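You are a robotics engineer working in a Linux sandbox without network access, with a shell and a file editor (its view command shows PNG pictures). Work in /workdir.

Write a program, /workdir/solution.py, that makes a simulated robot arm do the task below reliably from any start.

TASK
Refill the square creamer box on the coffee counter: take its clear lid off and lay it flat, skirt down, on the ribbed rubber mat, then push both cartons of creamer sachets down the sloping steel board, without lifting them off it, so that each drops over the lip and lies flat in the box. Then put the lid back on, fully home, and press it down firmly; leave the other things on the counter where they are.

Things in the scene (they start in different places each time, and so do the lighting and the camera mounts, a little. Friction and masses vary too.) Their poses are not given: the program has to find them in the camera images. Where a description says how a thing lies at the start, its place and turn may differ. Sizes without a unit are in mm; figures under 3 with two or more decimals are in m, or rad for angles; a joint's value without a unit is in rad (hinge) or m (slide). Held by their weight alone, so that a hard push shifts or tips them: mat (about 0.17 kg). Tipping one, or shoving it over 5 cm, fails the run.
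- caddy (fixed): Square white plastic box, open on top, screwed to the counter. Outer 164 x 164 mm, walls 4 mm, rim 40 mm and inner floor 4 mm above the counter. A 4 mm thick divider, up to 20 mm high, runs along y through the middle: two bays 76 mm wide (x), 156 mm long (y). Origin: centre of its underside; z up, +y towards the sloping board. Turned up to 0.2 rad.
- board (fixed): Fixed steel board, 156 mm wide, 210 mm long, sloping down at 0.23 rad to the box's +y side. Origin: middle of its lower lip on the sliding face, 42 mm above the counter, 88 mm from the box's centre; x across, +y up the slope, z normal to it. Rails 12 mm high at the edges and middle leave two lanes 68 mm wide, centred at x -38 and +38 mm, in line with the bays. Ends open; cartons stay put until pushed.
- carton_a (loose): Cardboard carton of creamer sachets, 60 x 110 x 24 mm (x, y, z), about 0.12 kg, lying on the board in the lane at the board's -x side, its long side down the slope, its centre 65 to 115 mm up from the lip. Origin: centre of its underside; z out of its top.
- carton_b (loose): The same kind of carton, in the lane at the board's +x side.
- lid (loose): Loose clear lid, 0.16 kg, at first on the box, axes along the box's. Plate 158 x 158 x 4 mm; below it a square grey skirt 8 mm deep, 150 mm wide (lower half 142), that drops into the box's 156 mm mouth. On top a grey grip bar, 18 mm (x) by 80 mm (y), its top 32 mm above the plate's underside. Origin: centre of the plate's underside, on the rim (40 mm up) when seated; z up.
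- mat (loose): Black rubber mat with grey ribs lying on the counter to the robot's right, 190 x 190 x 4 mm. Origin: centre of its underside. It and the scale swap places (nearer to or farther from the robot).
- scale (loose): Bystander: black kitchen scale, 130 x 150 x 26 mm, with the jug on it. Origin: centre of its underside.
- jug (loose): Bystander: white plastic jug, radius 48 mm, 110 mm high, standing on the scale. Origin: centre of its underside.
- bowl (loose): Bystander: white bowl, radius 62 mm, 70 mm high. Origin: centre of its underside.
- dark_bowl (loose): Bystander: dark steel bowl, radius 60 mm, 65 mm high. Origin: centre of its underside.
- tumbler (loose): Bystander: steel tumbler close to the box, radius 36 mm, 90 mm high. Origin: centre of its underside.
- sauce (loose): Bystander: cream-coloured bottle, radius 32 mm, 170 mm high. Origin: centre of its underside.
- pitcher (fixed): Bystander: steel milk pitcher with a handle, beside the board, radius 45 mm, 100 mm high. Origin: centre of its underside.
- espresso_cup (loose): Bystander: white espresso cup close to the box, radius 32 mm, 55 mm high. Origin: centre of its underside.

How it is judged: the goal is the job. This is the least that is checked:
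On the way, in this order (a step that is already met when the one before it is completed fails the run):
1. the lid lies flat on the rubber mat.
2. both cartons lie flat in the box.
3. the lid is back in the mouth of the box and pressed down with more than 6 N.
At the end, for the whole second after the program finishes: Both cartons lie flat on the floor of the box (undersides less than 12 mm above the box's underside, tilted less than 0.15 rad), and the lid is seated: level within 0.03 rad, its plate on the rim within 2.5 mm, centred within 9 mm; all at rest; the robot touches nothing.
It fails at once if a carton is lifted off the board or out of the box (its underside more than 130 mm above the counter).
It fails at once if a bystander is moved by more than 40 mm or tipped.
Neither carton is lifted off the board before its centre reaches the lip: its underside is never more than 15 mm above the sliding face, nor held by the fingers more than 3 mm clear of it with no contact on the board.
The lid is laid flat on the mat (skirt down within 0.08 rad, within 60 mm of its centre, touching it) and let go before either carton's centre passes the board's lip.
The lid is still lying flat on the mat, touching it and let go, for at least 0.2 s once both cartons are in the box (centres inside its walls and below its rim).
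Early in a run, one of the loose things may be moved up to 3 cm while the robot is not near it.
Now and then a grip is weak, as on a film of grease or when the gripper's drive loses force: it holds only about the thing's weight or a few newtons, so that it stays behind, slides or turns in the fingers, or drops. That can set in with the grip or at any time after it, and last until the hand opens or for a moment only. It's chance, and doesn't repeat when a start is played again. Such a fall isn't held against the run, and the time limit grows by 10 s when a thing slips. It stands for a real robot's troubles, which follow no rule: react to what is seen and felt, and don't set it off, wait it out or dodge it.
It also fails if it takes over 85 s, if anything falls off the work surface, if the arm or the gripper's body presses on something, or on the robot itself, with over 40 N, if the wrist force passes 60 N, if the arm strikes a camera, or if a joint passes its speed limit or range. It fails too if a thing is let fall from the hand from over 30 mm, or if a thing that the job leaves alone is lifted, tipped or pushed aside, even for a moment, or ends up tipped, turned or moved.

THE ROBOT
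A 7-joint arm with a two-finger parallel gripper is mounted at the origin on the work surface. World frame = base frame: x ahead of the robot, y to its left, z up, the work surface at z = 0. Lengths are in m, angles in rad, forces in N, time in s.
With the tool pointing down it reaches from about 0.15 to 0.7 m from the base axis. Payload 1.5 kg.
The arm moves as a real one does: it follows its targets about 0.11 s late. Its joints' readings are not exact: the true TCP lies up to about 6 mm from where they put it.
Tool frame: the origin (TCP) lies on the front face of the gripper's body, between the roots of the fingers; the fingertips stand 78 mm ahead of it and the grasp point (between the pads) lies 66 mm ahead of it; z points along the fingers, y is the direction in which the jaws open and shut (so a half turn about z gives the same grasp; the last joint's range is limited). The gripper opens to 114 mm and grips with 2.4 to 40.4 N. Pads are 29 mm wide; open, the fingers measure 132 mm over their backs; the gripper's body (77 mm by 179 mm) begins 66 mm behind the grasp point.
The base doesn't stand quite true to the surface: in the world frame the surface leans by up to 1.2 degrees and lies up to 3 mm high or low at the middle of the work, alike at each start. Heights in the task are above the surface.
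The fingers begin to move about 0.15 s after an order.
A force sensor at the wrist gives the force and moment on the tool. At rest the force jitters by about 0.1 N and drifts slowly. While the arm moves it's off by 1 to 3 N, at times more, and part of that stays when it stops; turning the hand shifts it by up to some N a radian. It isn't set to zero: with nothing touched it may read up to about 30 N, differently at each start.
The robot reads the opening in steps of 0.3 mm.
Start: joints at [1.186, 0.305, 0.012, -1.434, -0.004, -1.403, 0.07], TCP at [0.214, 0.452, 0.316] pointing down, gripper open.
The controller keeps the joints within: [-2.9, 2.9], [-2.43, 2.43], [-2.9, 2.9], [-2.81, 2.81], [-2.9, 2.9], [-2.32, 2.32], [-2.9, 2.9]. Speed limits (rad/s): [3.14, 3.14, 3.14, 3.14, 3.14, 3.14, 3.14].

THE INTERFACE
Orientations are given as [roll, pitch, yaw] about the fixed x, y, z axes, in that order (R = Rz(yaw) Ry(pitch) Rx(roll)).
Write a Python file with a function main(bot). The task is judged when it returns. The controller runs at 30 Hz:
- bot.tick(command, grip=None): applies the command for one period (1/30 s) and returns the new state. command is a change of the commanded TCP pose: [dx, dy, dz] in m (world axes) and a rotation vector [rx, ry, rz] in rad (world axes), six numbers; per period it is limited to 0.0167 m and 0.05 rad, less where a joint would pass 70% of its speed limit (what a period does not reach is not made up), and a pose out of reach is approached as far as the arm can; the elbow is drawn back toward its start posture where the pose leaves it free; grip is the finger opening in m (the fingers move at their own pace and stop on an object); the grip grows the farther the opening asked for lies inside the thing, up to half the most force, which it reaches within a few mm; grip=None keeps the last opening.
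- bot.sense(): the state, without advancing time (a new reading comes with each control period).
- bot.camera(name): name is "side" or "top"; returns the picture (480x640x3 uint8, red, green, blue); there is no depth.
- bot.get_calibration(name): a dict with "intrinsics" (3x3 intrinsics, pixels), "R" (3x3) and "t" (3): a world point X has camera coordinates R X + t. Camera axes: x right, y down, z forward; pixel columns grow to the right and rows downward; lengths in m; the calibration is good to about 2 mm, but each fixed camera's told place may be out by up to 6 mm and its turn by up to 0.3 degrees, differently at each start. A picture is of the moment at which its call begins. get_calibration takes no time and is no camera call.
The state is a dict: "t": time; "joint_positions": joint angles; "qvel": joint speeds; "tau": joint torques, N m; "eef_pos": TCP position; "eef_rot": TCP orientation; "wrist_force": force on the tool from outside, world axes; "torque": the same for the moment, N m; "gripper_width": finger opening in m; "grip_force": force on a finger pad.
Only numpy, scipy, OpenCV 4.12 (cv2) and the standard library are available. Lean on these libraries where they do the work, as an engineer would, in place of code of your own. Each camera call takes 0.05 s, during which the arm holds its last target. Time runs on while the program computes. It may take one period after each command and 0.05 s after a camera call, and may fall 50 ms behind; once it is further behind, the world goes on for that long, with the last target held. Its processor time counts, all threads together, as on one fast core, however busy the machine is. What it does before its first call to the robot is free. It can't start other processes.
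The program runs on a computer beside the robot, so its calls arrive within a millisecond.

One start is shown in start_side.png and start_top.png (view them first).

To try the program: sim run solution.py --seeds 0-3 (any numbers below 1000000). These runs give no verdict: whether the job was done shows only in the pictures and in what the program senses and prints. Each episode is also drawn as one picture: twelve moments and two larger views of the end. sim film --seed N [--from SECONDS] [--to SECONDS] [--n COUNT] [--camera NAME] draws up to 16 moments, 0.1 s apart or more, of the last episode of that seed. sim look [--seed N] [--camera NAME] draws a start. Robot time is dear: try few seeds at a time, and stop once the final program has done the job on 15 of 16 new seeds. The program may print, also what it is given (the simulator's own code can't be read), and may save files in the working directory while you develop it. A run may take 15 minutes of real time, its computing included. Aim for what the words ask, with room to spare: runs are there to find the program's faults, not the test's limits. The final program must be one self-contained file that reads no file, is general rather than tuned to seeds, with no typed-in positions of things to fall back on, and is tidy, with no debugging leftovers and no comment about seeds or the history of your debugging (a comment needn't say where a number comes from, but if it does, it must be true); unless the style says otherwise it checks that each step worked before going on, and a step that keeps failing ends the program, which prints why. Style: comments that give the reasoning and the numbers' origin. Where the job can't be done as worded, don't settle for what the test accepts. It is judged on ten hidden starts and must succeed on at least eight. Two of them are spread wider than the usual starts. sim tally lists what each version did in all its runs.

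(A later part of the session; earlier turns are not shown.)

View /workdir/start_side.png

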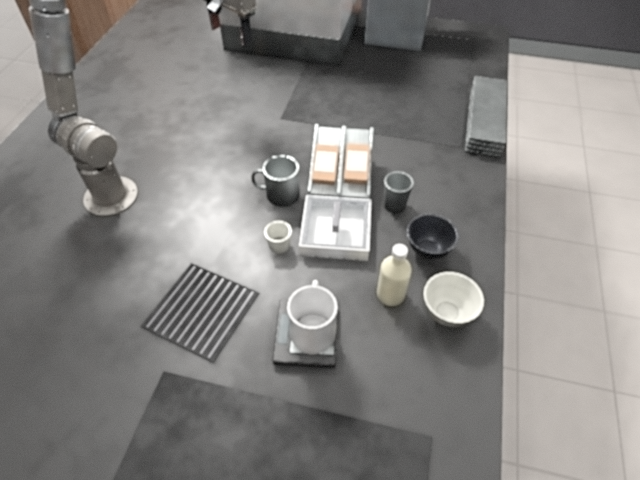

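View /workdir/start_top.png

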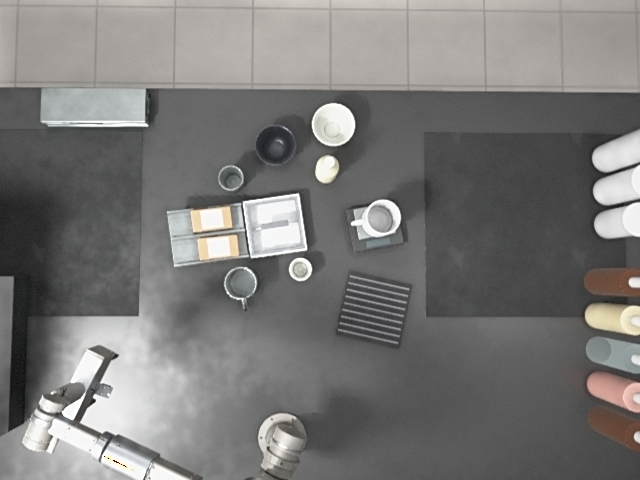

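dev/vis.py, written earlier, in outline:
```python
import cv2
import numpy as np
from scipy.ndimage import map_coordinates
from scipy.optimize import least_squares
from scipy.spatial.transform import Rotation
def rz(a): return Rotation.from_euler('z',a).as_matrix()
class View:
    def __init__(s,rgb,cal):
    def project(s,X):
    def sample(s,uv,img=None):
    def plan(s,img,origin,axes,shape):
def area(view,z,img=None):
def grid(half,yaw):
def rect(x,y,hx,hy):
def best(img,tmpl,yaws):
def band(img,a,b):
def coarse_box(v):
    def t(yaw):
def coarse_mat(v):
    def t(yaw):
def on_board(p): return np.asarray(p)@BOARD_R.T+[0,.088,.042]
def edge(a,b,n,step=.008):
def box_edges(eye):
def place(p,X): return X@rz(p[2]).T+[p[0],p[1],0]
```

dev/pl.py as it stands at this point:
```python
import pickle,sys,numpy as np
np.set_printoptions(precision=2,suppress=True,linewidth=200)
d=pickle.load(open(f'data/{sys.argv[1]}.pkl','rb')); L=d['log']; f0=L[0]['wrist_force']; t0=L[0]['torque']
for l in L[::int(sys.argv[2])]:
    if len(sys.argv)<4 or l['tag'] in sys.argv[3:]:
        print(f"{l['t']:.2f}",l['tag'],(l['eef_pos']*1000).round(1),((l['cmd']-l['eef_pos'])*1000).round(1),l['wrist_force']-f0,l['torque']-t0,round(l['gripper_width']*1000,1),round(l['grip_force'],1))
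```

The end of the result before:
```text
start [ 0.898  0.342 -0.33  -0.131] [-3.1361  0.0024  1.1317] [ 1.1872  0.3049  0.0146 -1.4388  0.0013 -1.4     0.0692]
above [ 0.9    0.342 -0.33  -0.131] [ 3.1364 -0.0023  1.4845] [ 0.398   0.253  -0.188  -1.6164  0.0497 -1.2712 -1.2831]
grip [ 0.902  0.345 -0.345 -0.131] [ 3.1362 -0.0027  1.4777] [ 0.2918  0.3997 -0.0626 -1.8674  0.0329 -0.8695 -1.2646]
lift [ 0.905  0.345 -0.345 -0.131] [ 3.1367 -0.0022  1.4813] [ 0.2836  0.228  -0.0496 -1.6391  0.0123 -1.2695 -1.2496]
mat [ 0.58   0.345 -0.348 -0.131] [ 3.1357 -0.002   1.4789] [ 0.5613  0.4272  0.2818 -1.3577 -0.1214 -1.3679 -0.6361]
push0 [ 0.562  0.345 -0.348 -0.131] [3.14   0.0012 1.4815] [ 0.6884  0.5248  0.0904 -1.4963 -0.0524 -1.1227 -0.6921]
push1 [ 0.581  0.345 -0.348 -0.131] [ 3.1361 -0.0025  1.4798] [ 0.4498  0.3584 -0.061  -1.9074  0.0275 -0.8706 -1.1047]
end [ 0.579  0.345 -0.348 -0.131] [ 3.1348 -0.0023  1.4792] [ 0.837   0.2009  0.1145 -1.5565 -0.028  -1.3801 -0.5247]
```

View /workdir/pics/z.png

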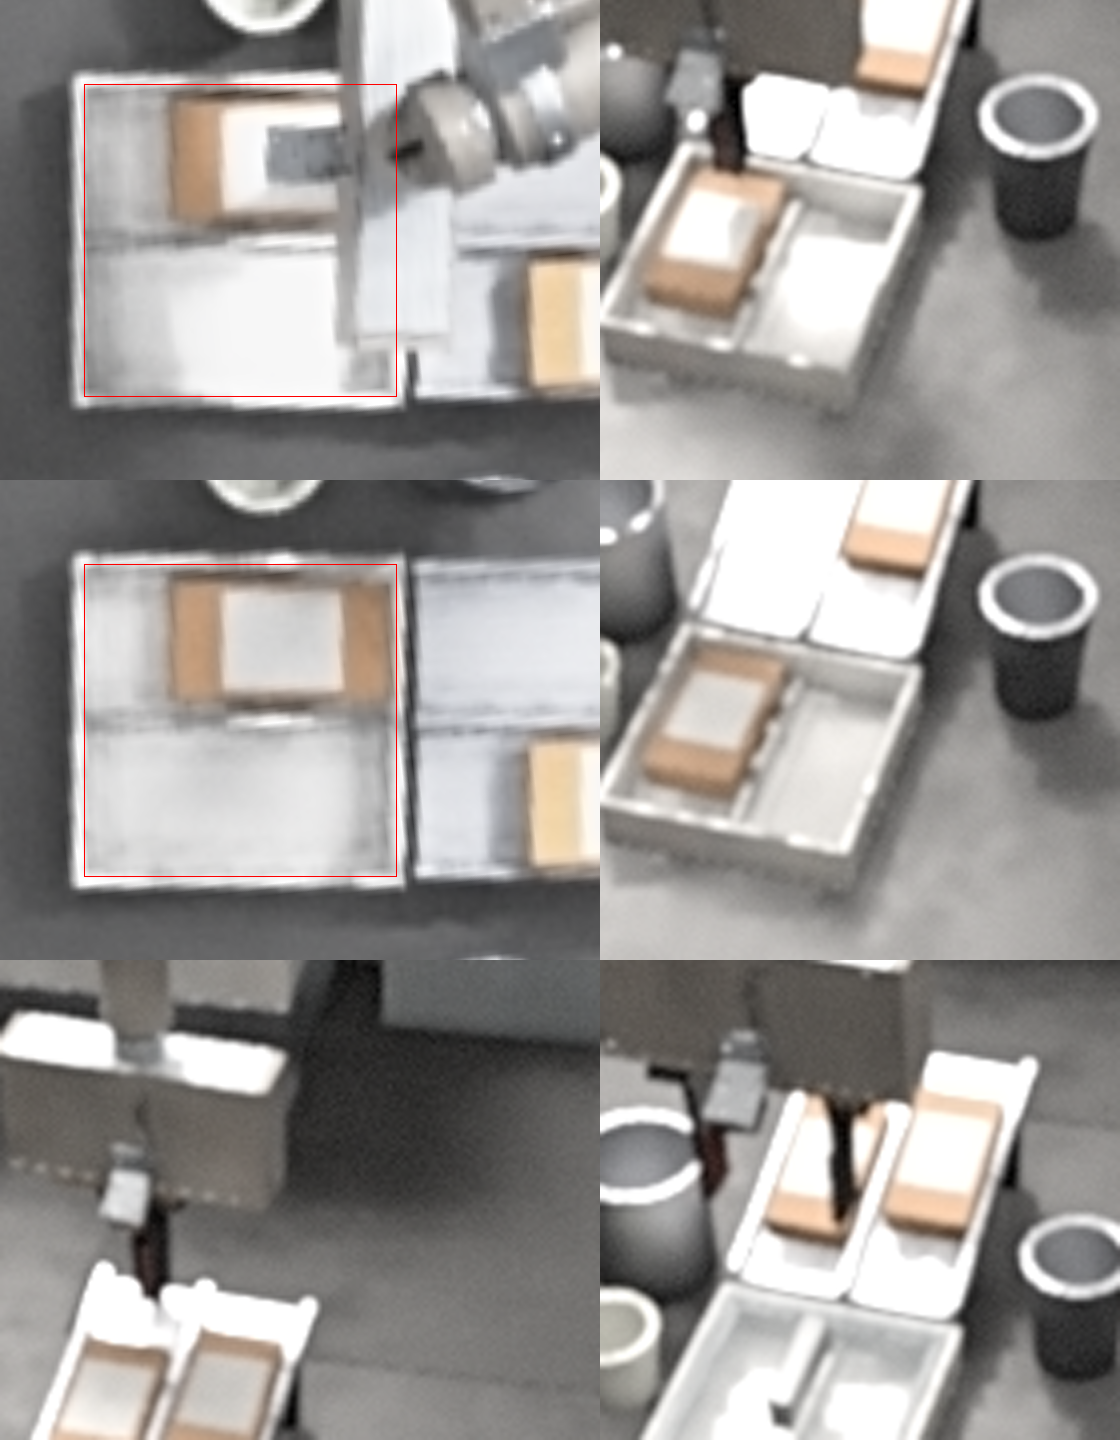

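```bash
cd /workdir; cat > dev/kin.py <<'E'
import pickle,numpy as np
from scipy.optimize import least_squares
from scipy.spatial.transform import Rotation as Ro
np.set_printoptions(precision=4,suppress=True,linewidth=200)
L=pickle.load(open('data/e1.pkl','rb'))['log'][::5]
Q=np.array([l['joint_positions'] for l in L]); P=np.array([l['eef_pos'] for l in L]); RR=Ro.from_euler('xyz',[l['eef_rot'] for l in L])
import itertools
def fk(q,sg,o):
    R=Ro.identity(len(q)); p=np.zeros((len(q),3))
    for i in range(7):
        R=R*Ro.from_euler('zy'[i%2],sg[i]*q[:,i]); p=p+R.apply(o[i])
    return p,R
res=[]
for s in itertools.product([1,-1],repeat=3):
    sg=[1,1,s[0],-1,s[1],-1,s[2]]
    _,R=fk(Q,sg,np.zeros((7,3))); e=(R.inv()*RR); res.append(((e*e.mean().inv()).magnitude().max(),sg,e.mean().as_rotvec()))
res.sort(key=lambda r:r[0]); print(res[0]); sg=res[0][1]
f=lambda x:np.r_[(fk(Q,sg,x.reshape(7,3))[0]-P).ravel(),1e-3*x]
r=least_squares(f,np.zeros(21)); print(r.x.reshape(7,3),abs(r.fun).max())
print(Q.min(0),Q.max(0))
E
python3 dev/kin.py
```

```text
(np.float64(9.192891028639121e-16), [1, 1, 1, -1, 1, -1, 1], array([0.    , 0.    , 3.1416]))
[[-0.      0.0288  0.2018]
 [ 0.      0.0288  0.2192]
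 [-0.     -0.0281  0.2192]
 [-0.     -0.0281  0.1859]
 [ 0.     -0.0174  0.1859]
 [-0.     -0.0174  0.1207]
 [-0.     -0.      0.1207]] 0.00021919483137698847
[-0.6477  0.0458 -0.2667 -1.9074 -0.1322 -1.3999 -2.2266] [ 1.1872  0.5284  0.3427 -1.3562  0.107  -0.8153  0.0692]
```

```bash
cd /workdir; cat > dev/t3.py <<'E'
import sys,pickle,glob,time
sys.path.insert(0,'dev')
from vis import *
np.set_printoptions(precision=3,suppress=True,linewidth=200)
# name, r, h
TH={'jug':(.048,.136),'cup':(.032,.055),'bowl':(.062,.07),'tumbler':(.036,.09),'pitcher':(.045,.1),'dark':(.06,.065)}
def grads(img):
    g=cv2.GaussianBlur(img,(0,0),.8)
    return cv2.Sobel(g,cv2.CV_32F,0,1,scale=.125),cv2.Sobel(g,cv2.CV_32F,1,0,scale=.125)
def ring(v,r,h):
    gx,gy=grads(area(v,h)); n=gx*gx+gy*gy+16
    c,s=(gx*gx-gy*gy)/n,2*gx*gy/n
    x,y=grid(r+.01,0); rr=np.hypot(x,y)+1e-9; w=np.exp(-((rr-r+.001)/.003)**2); w/=w.sum()
    return cv2.filter2D(c,-1,(w*(x*x-y*y)/rr**2).astype('f'))+cv2.filter2D(s,-1,(w*2*x*y/rr**2).astype('f'))
ims=[]
for f in sorted(glob.glob('data/g*.pkl')):
    d=pickle.load(open(f,'rb'))
    v=View(d['top'][0],d['top_cal']); w=View(d['side'][0],d['side_cal'])
    p,q=fit(v,box_edges,coarse_box(v)[1:]); p2,q2=fit(w,box_edges,p,(8,4,2,2))
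    w.P[:,3]+=w.P[:,:2]@(p2-p)[:2]
    im=v.rgb.copy(); o=[]; t=time.process_time()
    for i,(k,(r,h)) in enumerate(TH.items()):
        m=np.minimum(ring(v,r,h),cv2.dilate(ring(w,r,h),np.ones((5,5))))
        _,val,_,(c,rr)=cv2.minMaxLoc(m); xy=AREA[0]+RES*np.array([rr,c])
        cv2.circle(m,(c,rr),12,0,-1); o.append(f'{k} {val:.2f}/{m.max():.2f}')
        a=np.linspace(0,6.3,30); uv=v.project(np.c_[xy[0]+r*np.cos(a),xy[1]+r*np.sin(a),h+0*a])
        cv2.polylines(im,[uv.round().astype(int)],True,[(255,0,0),(0,255,0),(0,0,255),(255,255,0),(255,0,255),(0,255,255)][i])
    rgb=area(v,.13,v.rgb).astype('f'); cream=np.minimum(rgb[...,0],rgb[...,1])-rgb[...,2]-2*abs(rgb[...,0]-rgb[...,1])
    m=cv2.blur(cream,(17,17)); _,val,_,(c,rr)=cv2.minMaxLoc(m); xy=AREA[0]+RES*np.array([rr,c]); cv2.circle(m,(c,rr),20,0,-1)
    cv2.circle(im,v.project(np.r_[xy,.13]).round().astype(int),12,(255,128,0))
    print(o,round(val),round(m.max()),round(time.process_time()-t,2)); ims.append(im[80:380,140:460])
cv2.imwrite('pics/z.png',np.vstack([np.hstack(ims[i:i+5]) for i in range(0,20,5)])[...,::-1])
E
python3 dev/t3.py
```

View /workdir/pics/z.png

```text
['jug 0.84/0.37', 'cup 0.79/0.53', 'bowl 0.82/0.49', 'tumbler 0.80/0.67', 'pitcher 0.68/0.63', 'dark 0.76/0.59'] 9 2 0.25
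['jug 0.82/0.32', 'cup 0.71/0.67', 'bowl 0.80/0.48', 'tumbler 0.82/0.71', 'pitcher 0.82/0.59', 'dark 0.74/0.62'] 10 4 0.25
['jug 0.85/0.41', 'cup 0.84/0.52', 'bowl 0.71/0.61', 'tumbler 0.83/0.61', 'pitcher 0.73/0.68', 'dark 0.74/0.74'] 9 5 0.24
['jug 0.86/0.37', 'cup 0.81/0.47', 'bowl 0.90/0.44', 'tumbler 0.74/0.61', 'pitcher 0.74/0.64', 'dark 0.80/0.50'] 7 7 0.24
['jug 0.79/0.42', 'cup 0.75/0.68', 'bowl 0.89/0.54', 'tumbler 0.82/0.73', 'pitcher 0.81/0.76', 'dark 0.80/0.69'] 8 1 0.25
['jug 0.84/0.38', 'cup 0.84/0.56', 'bowl 0.84/0.58', 'tumbler 0.83/0.73', 'pitcher 0.75/0.59', 'dark 0.85/0.71'] 10 3 0.24
['jug 0.80/0.28', 'cup 0.75/0.49', 'bowl 0.81/0.45', 'tumbler 0.76/0.62', 'pitcher 0.67/0.64', 'dark 0.75/0.56'] 10 4 0.24
['jug 0.86/0.35', 'cup 0.84/0.45', 'bowl 0.91/0.51', 'tumbler 0.71/0.69', 'pitcher 0.71/0.66', 'dark 0.80/0.62'] 8 7 0.24
['jug 0.85/0.33', 'cup 0.81/0.51', 'bowl 0.90/0.42', 'tumbler 0.78/0.57', 'pitcher 0.65/0.59', 'dark 0.79/0.52'] 9 7 0.24
['jug 0.79/0.38', 'cup 0.82/0.47', 'bowl 0.86/0.46', 'tumbler 0.72/0.57', 'pitcher 0.71/0.58', 'dark 0.76/0.55'] 8 8 0.25
['jug 0.86/0.33', 'cup 0.68/0.52', 'bowl 0.80/0.49', 'tumbler 0.75/0.68', 'pitcher 0.76/0.72', 'dark 0.73/0.60'] 9 1 0.25
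['jug 0.83/0.41', 'cup 0.68/0.61', 'bowl 0.90/0.47', 'tumbler 0.84/0.73', 'pitcher 0.86/0.74', 'dark 0.77/0.68'] 11 3 0.26
['jug 0.84/0.38', 'cup 0.82/0.43', 'bowl 0.88/0.40', 'tumbler 0.77/0.54', 'pitcher 0.63/0.56', 'dark 0.74/0.48'] 8 0 0.25
['jug 0.82/0.38', 'cup 0.85/0.71', 'bowl 0.72/0.49', 'tumbler 0.90/0.65', 'pitcher 0.83/0.75', 'dark 0.71/0.63'] 10 2 0.24
['jug 0.76/0.28', 'cup 0.82/0.47', 'bowl 0.89/0.47', 'tumbler 0.71/0.65', 'pitcher 0.64/0.57', 'dark 0.79/0.57'] 9 5 0.25
['jug 0.85/0.36', 'cup 0.78/0.43', 'bowl 0.92/0.38', 'tumbler 0.70/0.58', 'pitcher 0.61/0.60', 'dark 0.77/0.47'] 9 1 0.24
['jug 0.80/0.35', 'cup 0.89/0.60', 'bowl 0.87/0.46', 'tumbler 0.79/0.75', 'pitcher 0.86/0.75', 'dark 0.79/0.63'] 8 7 0.25
['jug 0.84/0.34', 'cup 0.85/0.52', 'bowl 0.94/0.48', 'tumbler 0.83/0.60', 'pitcher 0.76/0.64', 'dark 0.81/0.66'] 8 1 0.24
['jug 0.79/0.31', 'cup 0.81/0.49', 'bowl 0.91/0.44', 'tumbler 0.75/0.57', 'pitcher 0.73/0.53', 'dark 0.76/0.58'] 10 2 0.24
['jug 0.83/0.30', 'cup 0.84/0.46', 'bowl 0.91/0.48', 'tumbler 0.68/0.67', 'pitcher 0.69/0.43', 'dark 0.78/0.56'] 6 0 0.24
```

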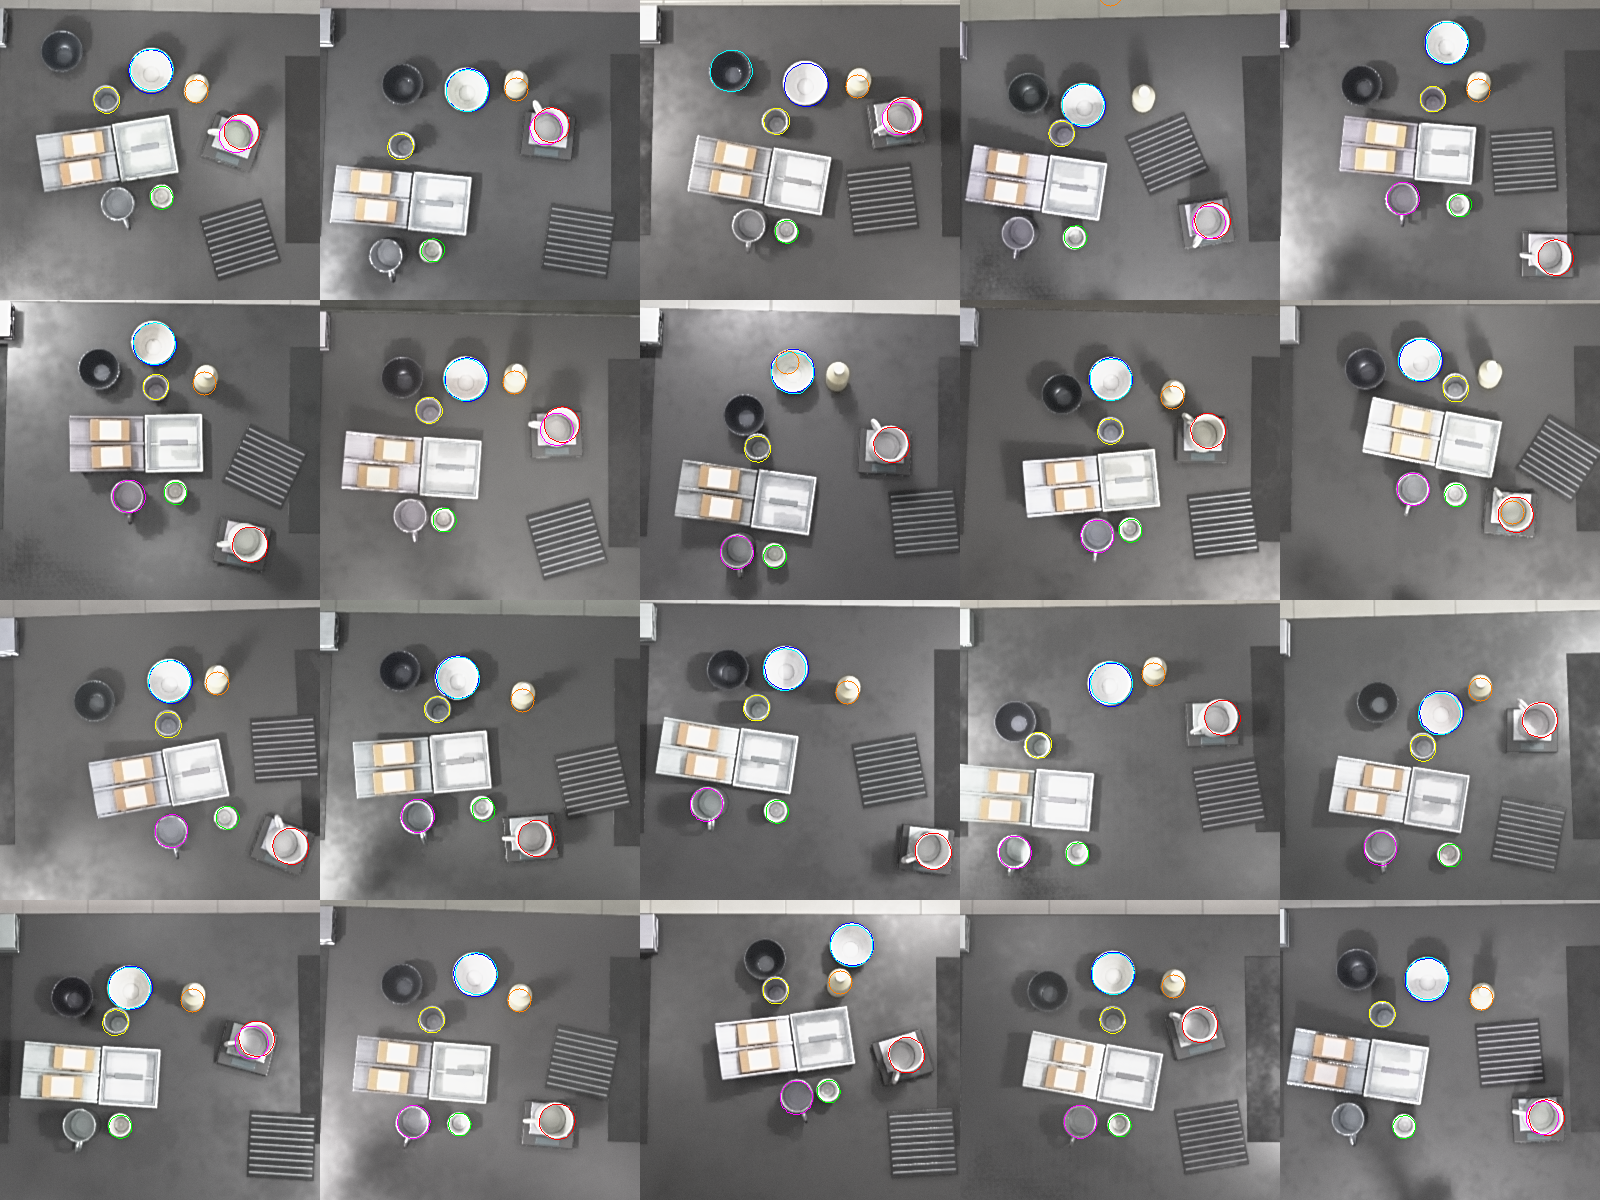

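```bash
cd /workdir; cat > dev/e2.py <<'E'
import os
def main(bot):
    a=Arm(bot); a.snap('start')
    v=View(a.pics['start']['top'],bot.get_calibration('top')); w=View(a.pics['start']['side'],bot.get_calibration('side'))
    p,_=fit(v,box_edges,coarse_box(v)[1:]); p2,_=fit(w,box_edges,p,(8,4,2,2)); m=np.array(coarse_mat(v)[1:])
    b=(p+p2)/2; b[2]=p[2]; yaw=b[2]+np.pi/2
    k=len([f for f in os.listdir('/workdir/data') if f.startswith('d')])
    a.move([b[0],b[1],.13],yaw,v=.5,grip=.05)
    a.move([b[0],b[1],.055],yaw); a.tag='touch'; a.touch(np.array([0,0,-1.]),.015,2,.03); print(a.s['eef_pos'],p,p2)
    a.move(a.p-[0,0,.078-.005],yaw); a.tag='side'; c=a.p.copy(); ex=rz(b[2])[:,0]
    a.touch(ex,.02,2.5,.035); a.wait(.2); print('x off',(a.s['eef_pos']-np.r_[b[:2],0])@ex-.019,(p2-p)[:2]@ex[:2])
    a.move(a.p-.019*ex-[0,0,.078],yaw); a.tag='close'; a.wait(.8,grip=.008)
    u=[.0,.25,.5,.75,1,.12,.37,.62][k%8]
    a.tag='lift'; a.move([b[0],b[1],.052+.05],yaw)
    q=b+(m-b)*u+[.01,0,0]
    if u>0:
        a.move([b[0],b[1],.052+.15],yaw); a.move([q[0],q[1],.2],yaw+.3*u); a.move([q[0],q[1],.052+.06 if k%2 else .2],yaw+.3*u)
    else: a.move([q[0],q[1]+.01,.1],yaw+.1)
    a.wait(.5,grip=.04); a.move([q[0],q[1],.2],yaw);a.move([.22,.42,.24],1.13,v=.5); a.snap('end')
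    a.save(f'd{k:02d}')
E
cat dev/vis.py dev/arm0.py dev/e2.py > dev/run.py; for s in 2 4 7 12; do sim run dev/run.py --seeds $s; done;  python3 dev/pl.py d00 1 side close | tail -60
cat > dev/sh2.py <<'E'
import pickle,sys,numpy as np,cv2
rows=[]
for k in sys.argv[1:]:
    p=pickle.load(open(f'data/{k}.pkl','rb'))['pics']['end']
    rows.append(np.hstack([cv2.resize(p['top'][150:370,120:470],None,fx=2.4,fy=2.4,interpolation=cv2.INTER_CUBIC),cv2.resize(p['side'][150:414,130:460],None,fx=2,fy=2,interpolation=cv2.INTER_CUBIC)]))
cv2.imwrite('pics/z.png',np.vstack(rows)[...,::-1])
E
python3 dev/sh2.py d00 d01 d02 d03
```

View /workdir/pics/z.png

```text
seed 2: ran (11.84 s, 0.24 s of it while the program computed)
  peaks (forces smoothed over 0.04 s; joint_speed as a share of its limit): {'wrist_N': 8.97, 'joint_speed': 0.49}
  printed:
    [ 0.50798899 -0.0048845   0.12195633] [ 0.50331042 -0.00506033 -0.16985283] [ 0.50647088 -0.00339542 -0.17331378]
    x off -0.001227581865535312 0.002833553456914769
seed 2 drawn, picture: /workdir/pics/film_22_2.png
1 run
seed 4: ran (13.57 s, 0.24 s of it while the program computed)
  peaks (forces smoothed over 0.04 s; joint_speed as a share of its limit): {'wrist_N': 8.84, 'joint_speed': 0.47}
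  printed:
    [0.51370587 0.08257745 0.12255123] [ 0.51118787  0.08585044 -0.17073121] [ 0.51008008  0.08063336 -0.17245092]
    x off 0.004744336526391332 -0.0002052918827965089
seed 4 drawn, picture: /workdir/pics/film_23_4.png
1 run
seed 7: ran (13.46 s, 0.12 s of it while the program computed)
  peaks (forces smoothed over 0.04 s; joint_speed as a share of its limit): {'wrist_N': 9.07, 'joint_speed': 0.52}
  printed:
    [0.45616955 0.02158062 0.12192431] [ 0.45594728  0.01996031 -0.10802493] [ 0.4502156   0.02445782 -0.10919401]
    x off 0.003570550749374981 -0.00618316537026153
seed 7 drawn, picture: /workdir/pics/film_24_7.png
1 run
seed 12: ran (14.92 s, 0.22 s of it while the program computed)
  peaks (forces smoothed over 0.04 s; joint_speed as a share of its limit): {'wrist_N': 8.7, 'joint_speed': 0.47}
  printed:
    [0.55750906 0.07082432 0.12265097] [ 0.55758006  0.07534657 -0.12963553] [ 0.55127101  0.06754381 -0.12669202]
    x off 0.004284455781615511 -0.005247431086652584
seed 12 drawn, picture: /workdir/pics/film_25_12.png
1 run
4.84 side [508.4  -5.5 124.6] [ 1.7  0.4 -1.6] [-0.29  0.52 -0.09] [-0.06  0.06 -0.01] 49.9 0.0
4.88 side [509.8  -5.7 125.3] [ 1.   0.4 -2.3] [ 0.28 -0.33  0.12] [-0.06  0.04 -0.01] 49.9 0.0
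4.91 side [511.1  -5.7 126.1] [ 0.4  0.4 -3.1] [-0.21 -0.26  0.01] [-0.07  0.04  0.  ] 49.9 0.0
4.94 side [512.3  -5.8 126.7] [-0.2  0.4 -3.7] [-0.1  -0.18  0.32] [-0.06  0.03 -0.01] 49.9 0.0
4.97 side [513.4  -5.9 127. ] [-0.6  0.3 -4. ] [-0.39 -0.23 -0.1 ] [-0.05  0.02 -0.  ] 49.9 0.0
5.01 side [514.3  -6.  127.1] [-0.9  0.3 -4.1] [-0.08 -0.18 -0.2 ] [-0.06  0.04  0.  ] 49.9 0.0
5.04 side [515.1  -6.1 127. ] [-1.   0.3 -4. ] [-0.49  0.05 -0.07] [-0.06  0.04 -0.  ] 49.9 0.0
5.08 side [515.8  -6.2 126.9] [-1.   0.3 -3.9] [-0.19  0.06  0.03] [-0.05  0.04  0.  ] 49.9 0.0
5.11 side [516.4  -6.3 126.7] [-1.   0.3 -3.7] [-0.09 -0.39 -0.2 ] [-0.05  0.05 -0.  ] 49.9 0.0
5.14 side [517.1  -6.4 126.5] [-1.   0.3 -3.5] [-0.34 -0.25  0.28] [-0.06  0.04 -0.01] 49.9 0.0
5.17 side [517.7  -6.5 126.2] [-1.   0.3 -3.2] [-0.26 -0.07  0.05] [-0.06  0.05 -0.  ] 49.9 0.0
5.21 side [518.4  -6.7 126.1] [-1.   0.3 -3.1] [-0.33 -0.29  0.13] [-0.06  0.05 -0.  ] 49.9 0.1
5.24 side [518.6  -6.7 125.9] [-0.6  0.2 -2.9] [-0.37  0.14  0.19] [-0.04  0.04 -0.  ] 49.9 0.0
5.28 side [518.8  -6.8 125.7] [-0.2  0.2 -2.7] [-0.61 -0.05  1.  ] [-0.01  0.16  0.  ] 49.9 0.4
5.31 side [519.3  -6.9 125.5] [ 0.   0.2 -2.5] [-1.13  0.38  0.29] [-0.02  0.17 -0.  ] 49.9 0.3
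5.34 side [520.2  -7.  125.4] [-0.2  0.2 -2.4] [-0.81  0.09  0.52] [-0.02  0.13 -0.  ] 49.9 0.2
5.38 side [521.1  -7.2 125.3] [-0.4  0.2 -2.3] [-0.89  0.35  0.53] [-0.05  0.13 -0.01] 49.9 0.2
5.41 side [521.6  -7.3 125.3] [-0.3  0.3 -2.3] [-1.23  0.37  1.25] [-0.04  0.25  0.03] 49.9 0.6
5.44 side [521.8  -7.5 125.2] [ 0.2  0.3 -2.2] [-2.29  0.4   2.04] [-0.    0.42  0.03] 49.9 0.9
5.47 side [522.   -7.5 125.1] [ 0.7  0.3 -2.1] [-3.04  0.29  2.77] [0.05 0.62 0.04] 49.9 1.4
5.51 side [522.1  -7.6 125. ] [ 0.5  0.3 -2. ] [-4.47  0.48  3.84] [0.09 0.84 0.05] 49.9 1.9
5.54 side [522.2  -7.6 125. ] [ 0.4  0.3 -2. ] [-5.48  0.73  5.03] [0.15 1.08 0.06] 49.9 2.5
5.58 side [522.3  -7.6 124.9] [ 0.4  0.4 -1.9] [-6.13  0.89  5.81] [0.18 1.25 0.06] 49.9 2.9
5.61 side [522.3  -7.6 124.9] [ 0.3  0.3 -1.9] [-6.43  0.84  6.16] [0.19 1.32 0.07] 49.9 3.1
5.64 side [522.3  -7.6 124.9] [ 0.3  0.4 -1.9] [-6.5   1.    6.35] [0.19 1.34 0.07] 49.9 3.1
5.67 side [522.3  -7.6 124.9] [ 0.3  0.3 -1.9] [-6.66  0.85  6.58] [0.2  1.35 0.08] 49.9 3.1
5.71 side [522.4  -7.6 124.9] [-0.2  0.4 -1.9] [-6.52  0.83  6.99] [0.2  1.37 0.07] 49.9 3.2
5.74 side [522.4  -7.6 124.8] [-1.5  0.6 -1.8] [-6.59  0.85  6.06] [0.17 1.35 0.08] 49.9 3.2
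5.78 side [522.4  -7.6 124.8] [-3.6  1.  -1.8] [-6.65  0.6   5.78] [0.15 1.36 0.07] 49.9 3.2
5.81 side [522.3  -7.6 124.7] [-6.2  1.4 -1.7] [-6.39  0.67  6.73] [0.14 1.34 0.08] 49.9 3.1
5.84 side [522.2  -7.6 124.3] [-8.9  1.9 -1.3] [-4.92  0.54  4.85] [0.1  1.03 0.06] 49.9 2.4
5.88 side [521.8  -7.6 123.8] [-11.5   2.5  -0.8] [-2.49 -0.05  2.56] [0.06 0.56 0.03] 49.9 1.3
5.91 side [521.3  -7.6 123.5] [-13.6   2.9  -0.5] [ 0.   -0.42  0.32] [-0.09  0.04 -0.  ] 49.9 0.0
5.94 side [520.7  -7.2 123.4] [-15.    2.9  -0.4] [ 0.68  0.06 -0.43] [-0.04 -0.07 -0.  ] 49.9 0.0
5.97 side [518.2  -6.9 123.6] [-13.9   2.8  -0.6] [0.62 0.02 0.36] [-0.09 -0.04  0.01] 49.9 0.0
6.01 side [514.4  -6.4 123.6] [-10.5   2.4  -0.6] [-0.21 -0.2  -0.1 ] [-0.07  0.04  0.  ] 49.9 0.0
6.04 close [510.7  -5.8 123.6] [-6.8  1.8 -0.6] [-2.22  0.42  0.83] [-0.06  0.23 -0.  ] 49.9 0.0
6.08 close [509.1  -5.2 123.5] [-5.1  1.1 -0.5] [-1.46 -0.24  0.33] [-0.07  0.15 -0.01] 49.9 0.0
6.11 close [508.8  -4.4 123.7] [-4.9  0.3 -0.7] [0.01 0.82 0.08] [ 0.    0.03 -0.  ] 49.9 0.0
6.14 close [508.5  -4.4 124.1] [-4.6  0.3 -1.1] [-0.08  0.08  0.19] [-0.04  0.03  0.01] 49.9 0.0
6.17 close [508.2  -4.8 124.3] [-4.3  0.7 -1.3] [ 0.01 -0.07  0.43] [-0.08  0.04 -0.01] 49.4 0.0
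6.21 close [507.8  -5.  124.4] [-3.9  0.9 -1.4] [-0.05 -0.14  0.15] [-0.05  0.04 -0.  ] 47.4 0.0
6.24 close [507.6  -5.1 124.5] [-3.7  1.  -1.5] [-0.09 -0.3   0.14] [-0.06  0.06 -0.  ] 44.7 0.0
6.28 close [507.5  -5.1 124.7] [-3.6  1.  -1.7] [ 0.14 -0.25  0.05] [-0.05  0.04 -0.  ] 41.4 0.0
6.31 close [507.4  -5.  124.8] [-3.5  1.  -1.8] [ 0.12 -0.18  0.01] [-0.06  0.03 -0.01] 37.6 0.0
6.34 close [507.3  -5.  124.9] [-3.4  0.9 -1.9] [ 0.16 -0.17  0.07] [-0.05  0.05 -0.01] 34.1 0.0
6.38 close [507.2  -4.7 124.9] [-3.3  0.7 -1.9] [ 0.09 -0.08  0.05] [-0.06  0.05 -0.01] 30.4 0.0
6.41 close [507.2  -4.5 125. ] [-3.3  0.5 -2. ] [ 0.05 -0.31 -0.04] [-0.05  0.04 -0.01] 26.6 0.0
6.44 close [507.2  -4.4 125. ] [-3.3  0.3 -2. ] [ 0.06 -0.09  0.23] [-0.05  0.04 -0.  ] 22.8 0.0
6.47 close [506.6  -4.2 125. ] [-2.7  0.1 -2. ] [-1.95  0.67  1.44] [-0.    0.3   0.08] 19.1 0.1
6.51 close [506.1  -4.  125. ] [-2.2 -0.1 -2. ] [-2.39  0.06  2.61] [0.01 0.44 0.12] 18.1 20.0
6.54 close [506.1  -4.  125. ] [-2.2 -0.1 -2. ] [-1.78 -0.26  1.68] [0.03 0.46 0.12] 18.1 20.0
6.58 close [506.1  -4.  125. ] [-2.2 -0.1 -2. ] [-1.8  -0.32  1.36] [0.04 0.46 0.14] 18.1 20.0
6.61 close [506.1  -4.  125. ] [-2.2 -0.1 -2. ] [-1.83 -0.26  1.28] [0.04 0.44 0.15] 18.1 20.0
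6.64 close [506.1  -4.  125. ] [-2.2 -0.1 -2. ] [-2.02 -0.09  1.62] [0.05 0.47 0.15] 18.1 20.0
6.67 close [506.1  -4.  125. ] [-2.2 -0.  -2. ] [-2.17  0.02  1.63] [0.06 0.5  0.17] 18.1 20.0
6.71 close [506.1  -4.  125. ] [-2.2 -0.  -2. ] [-2.23 -0.02  1.75] [0.06 0.55 0.18] 18.1 20.0
6.74 close [506.1  -4.  125. ] [-2.2 -0.  -2. ] [-2.48  0.13  1.99] [0.07 0.58 0.19] 18.1 20.0
6.78 close [506.1  -4.  125. ] [-2.2 -0.  -2. ] [-2.7   0.31  2.04] [0.09 0.6  0.2 ] 18.1 20.0
6.81 close [506.1  -4.  125. ] [-2.2 -0.  -2. ] [-2.71  0.14  2.28] [0.1  0.63 0.2 ] 18.1 20.0
```

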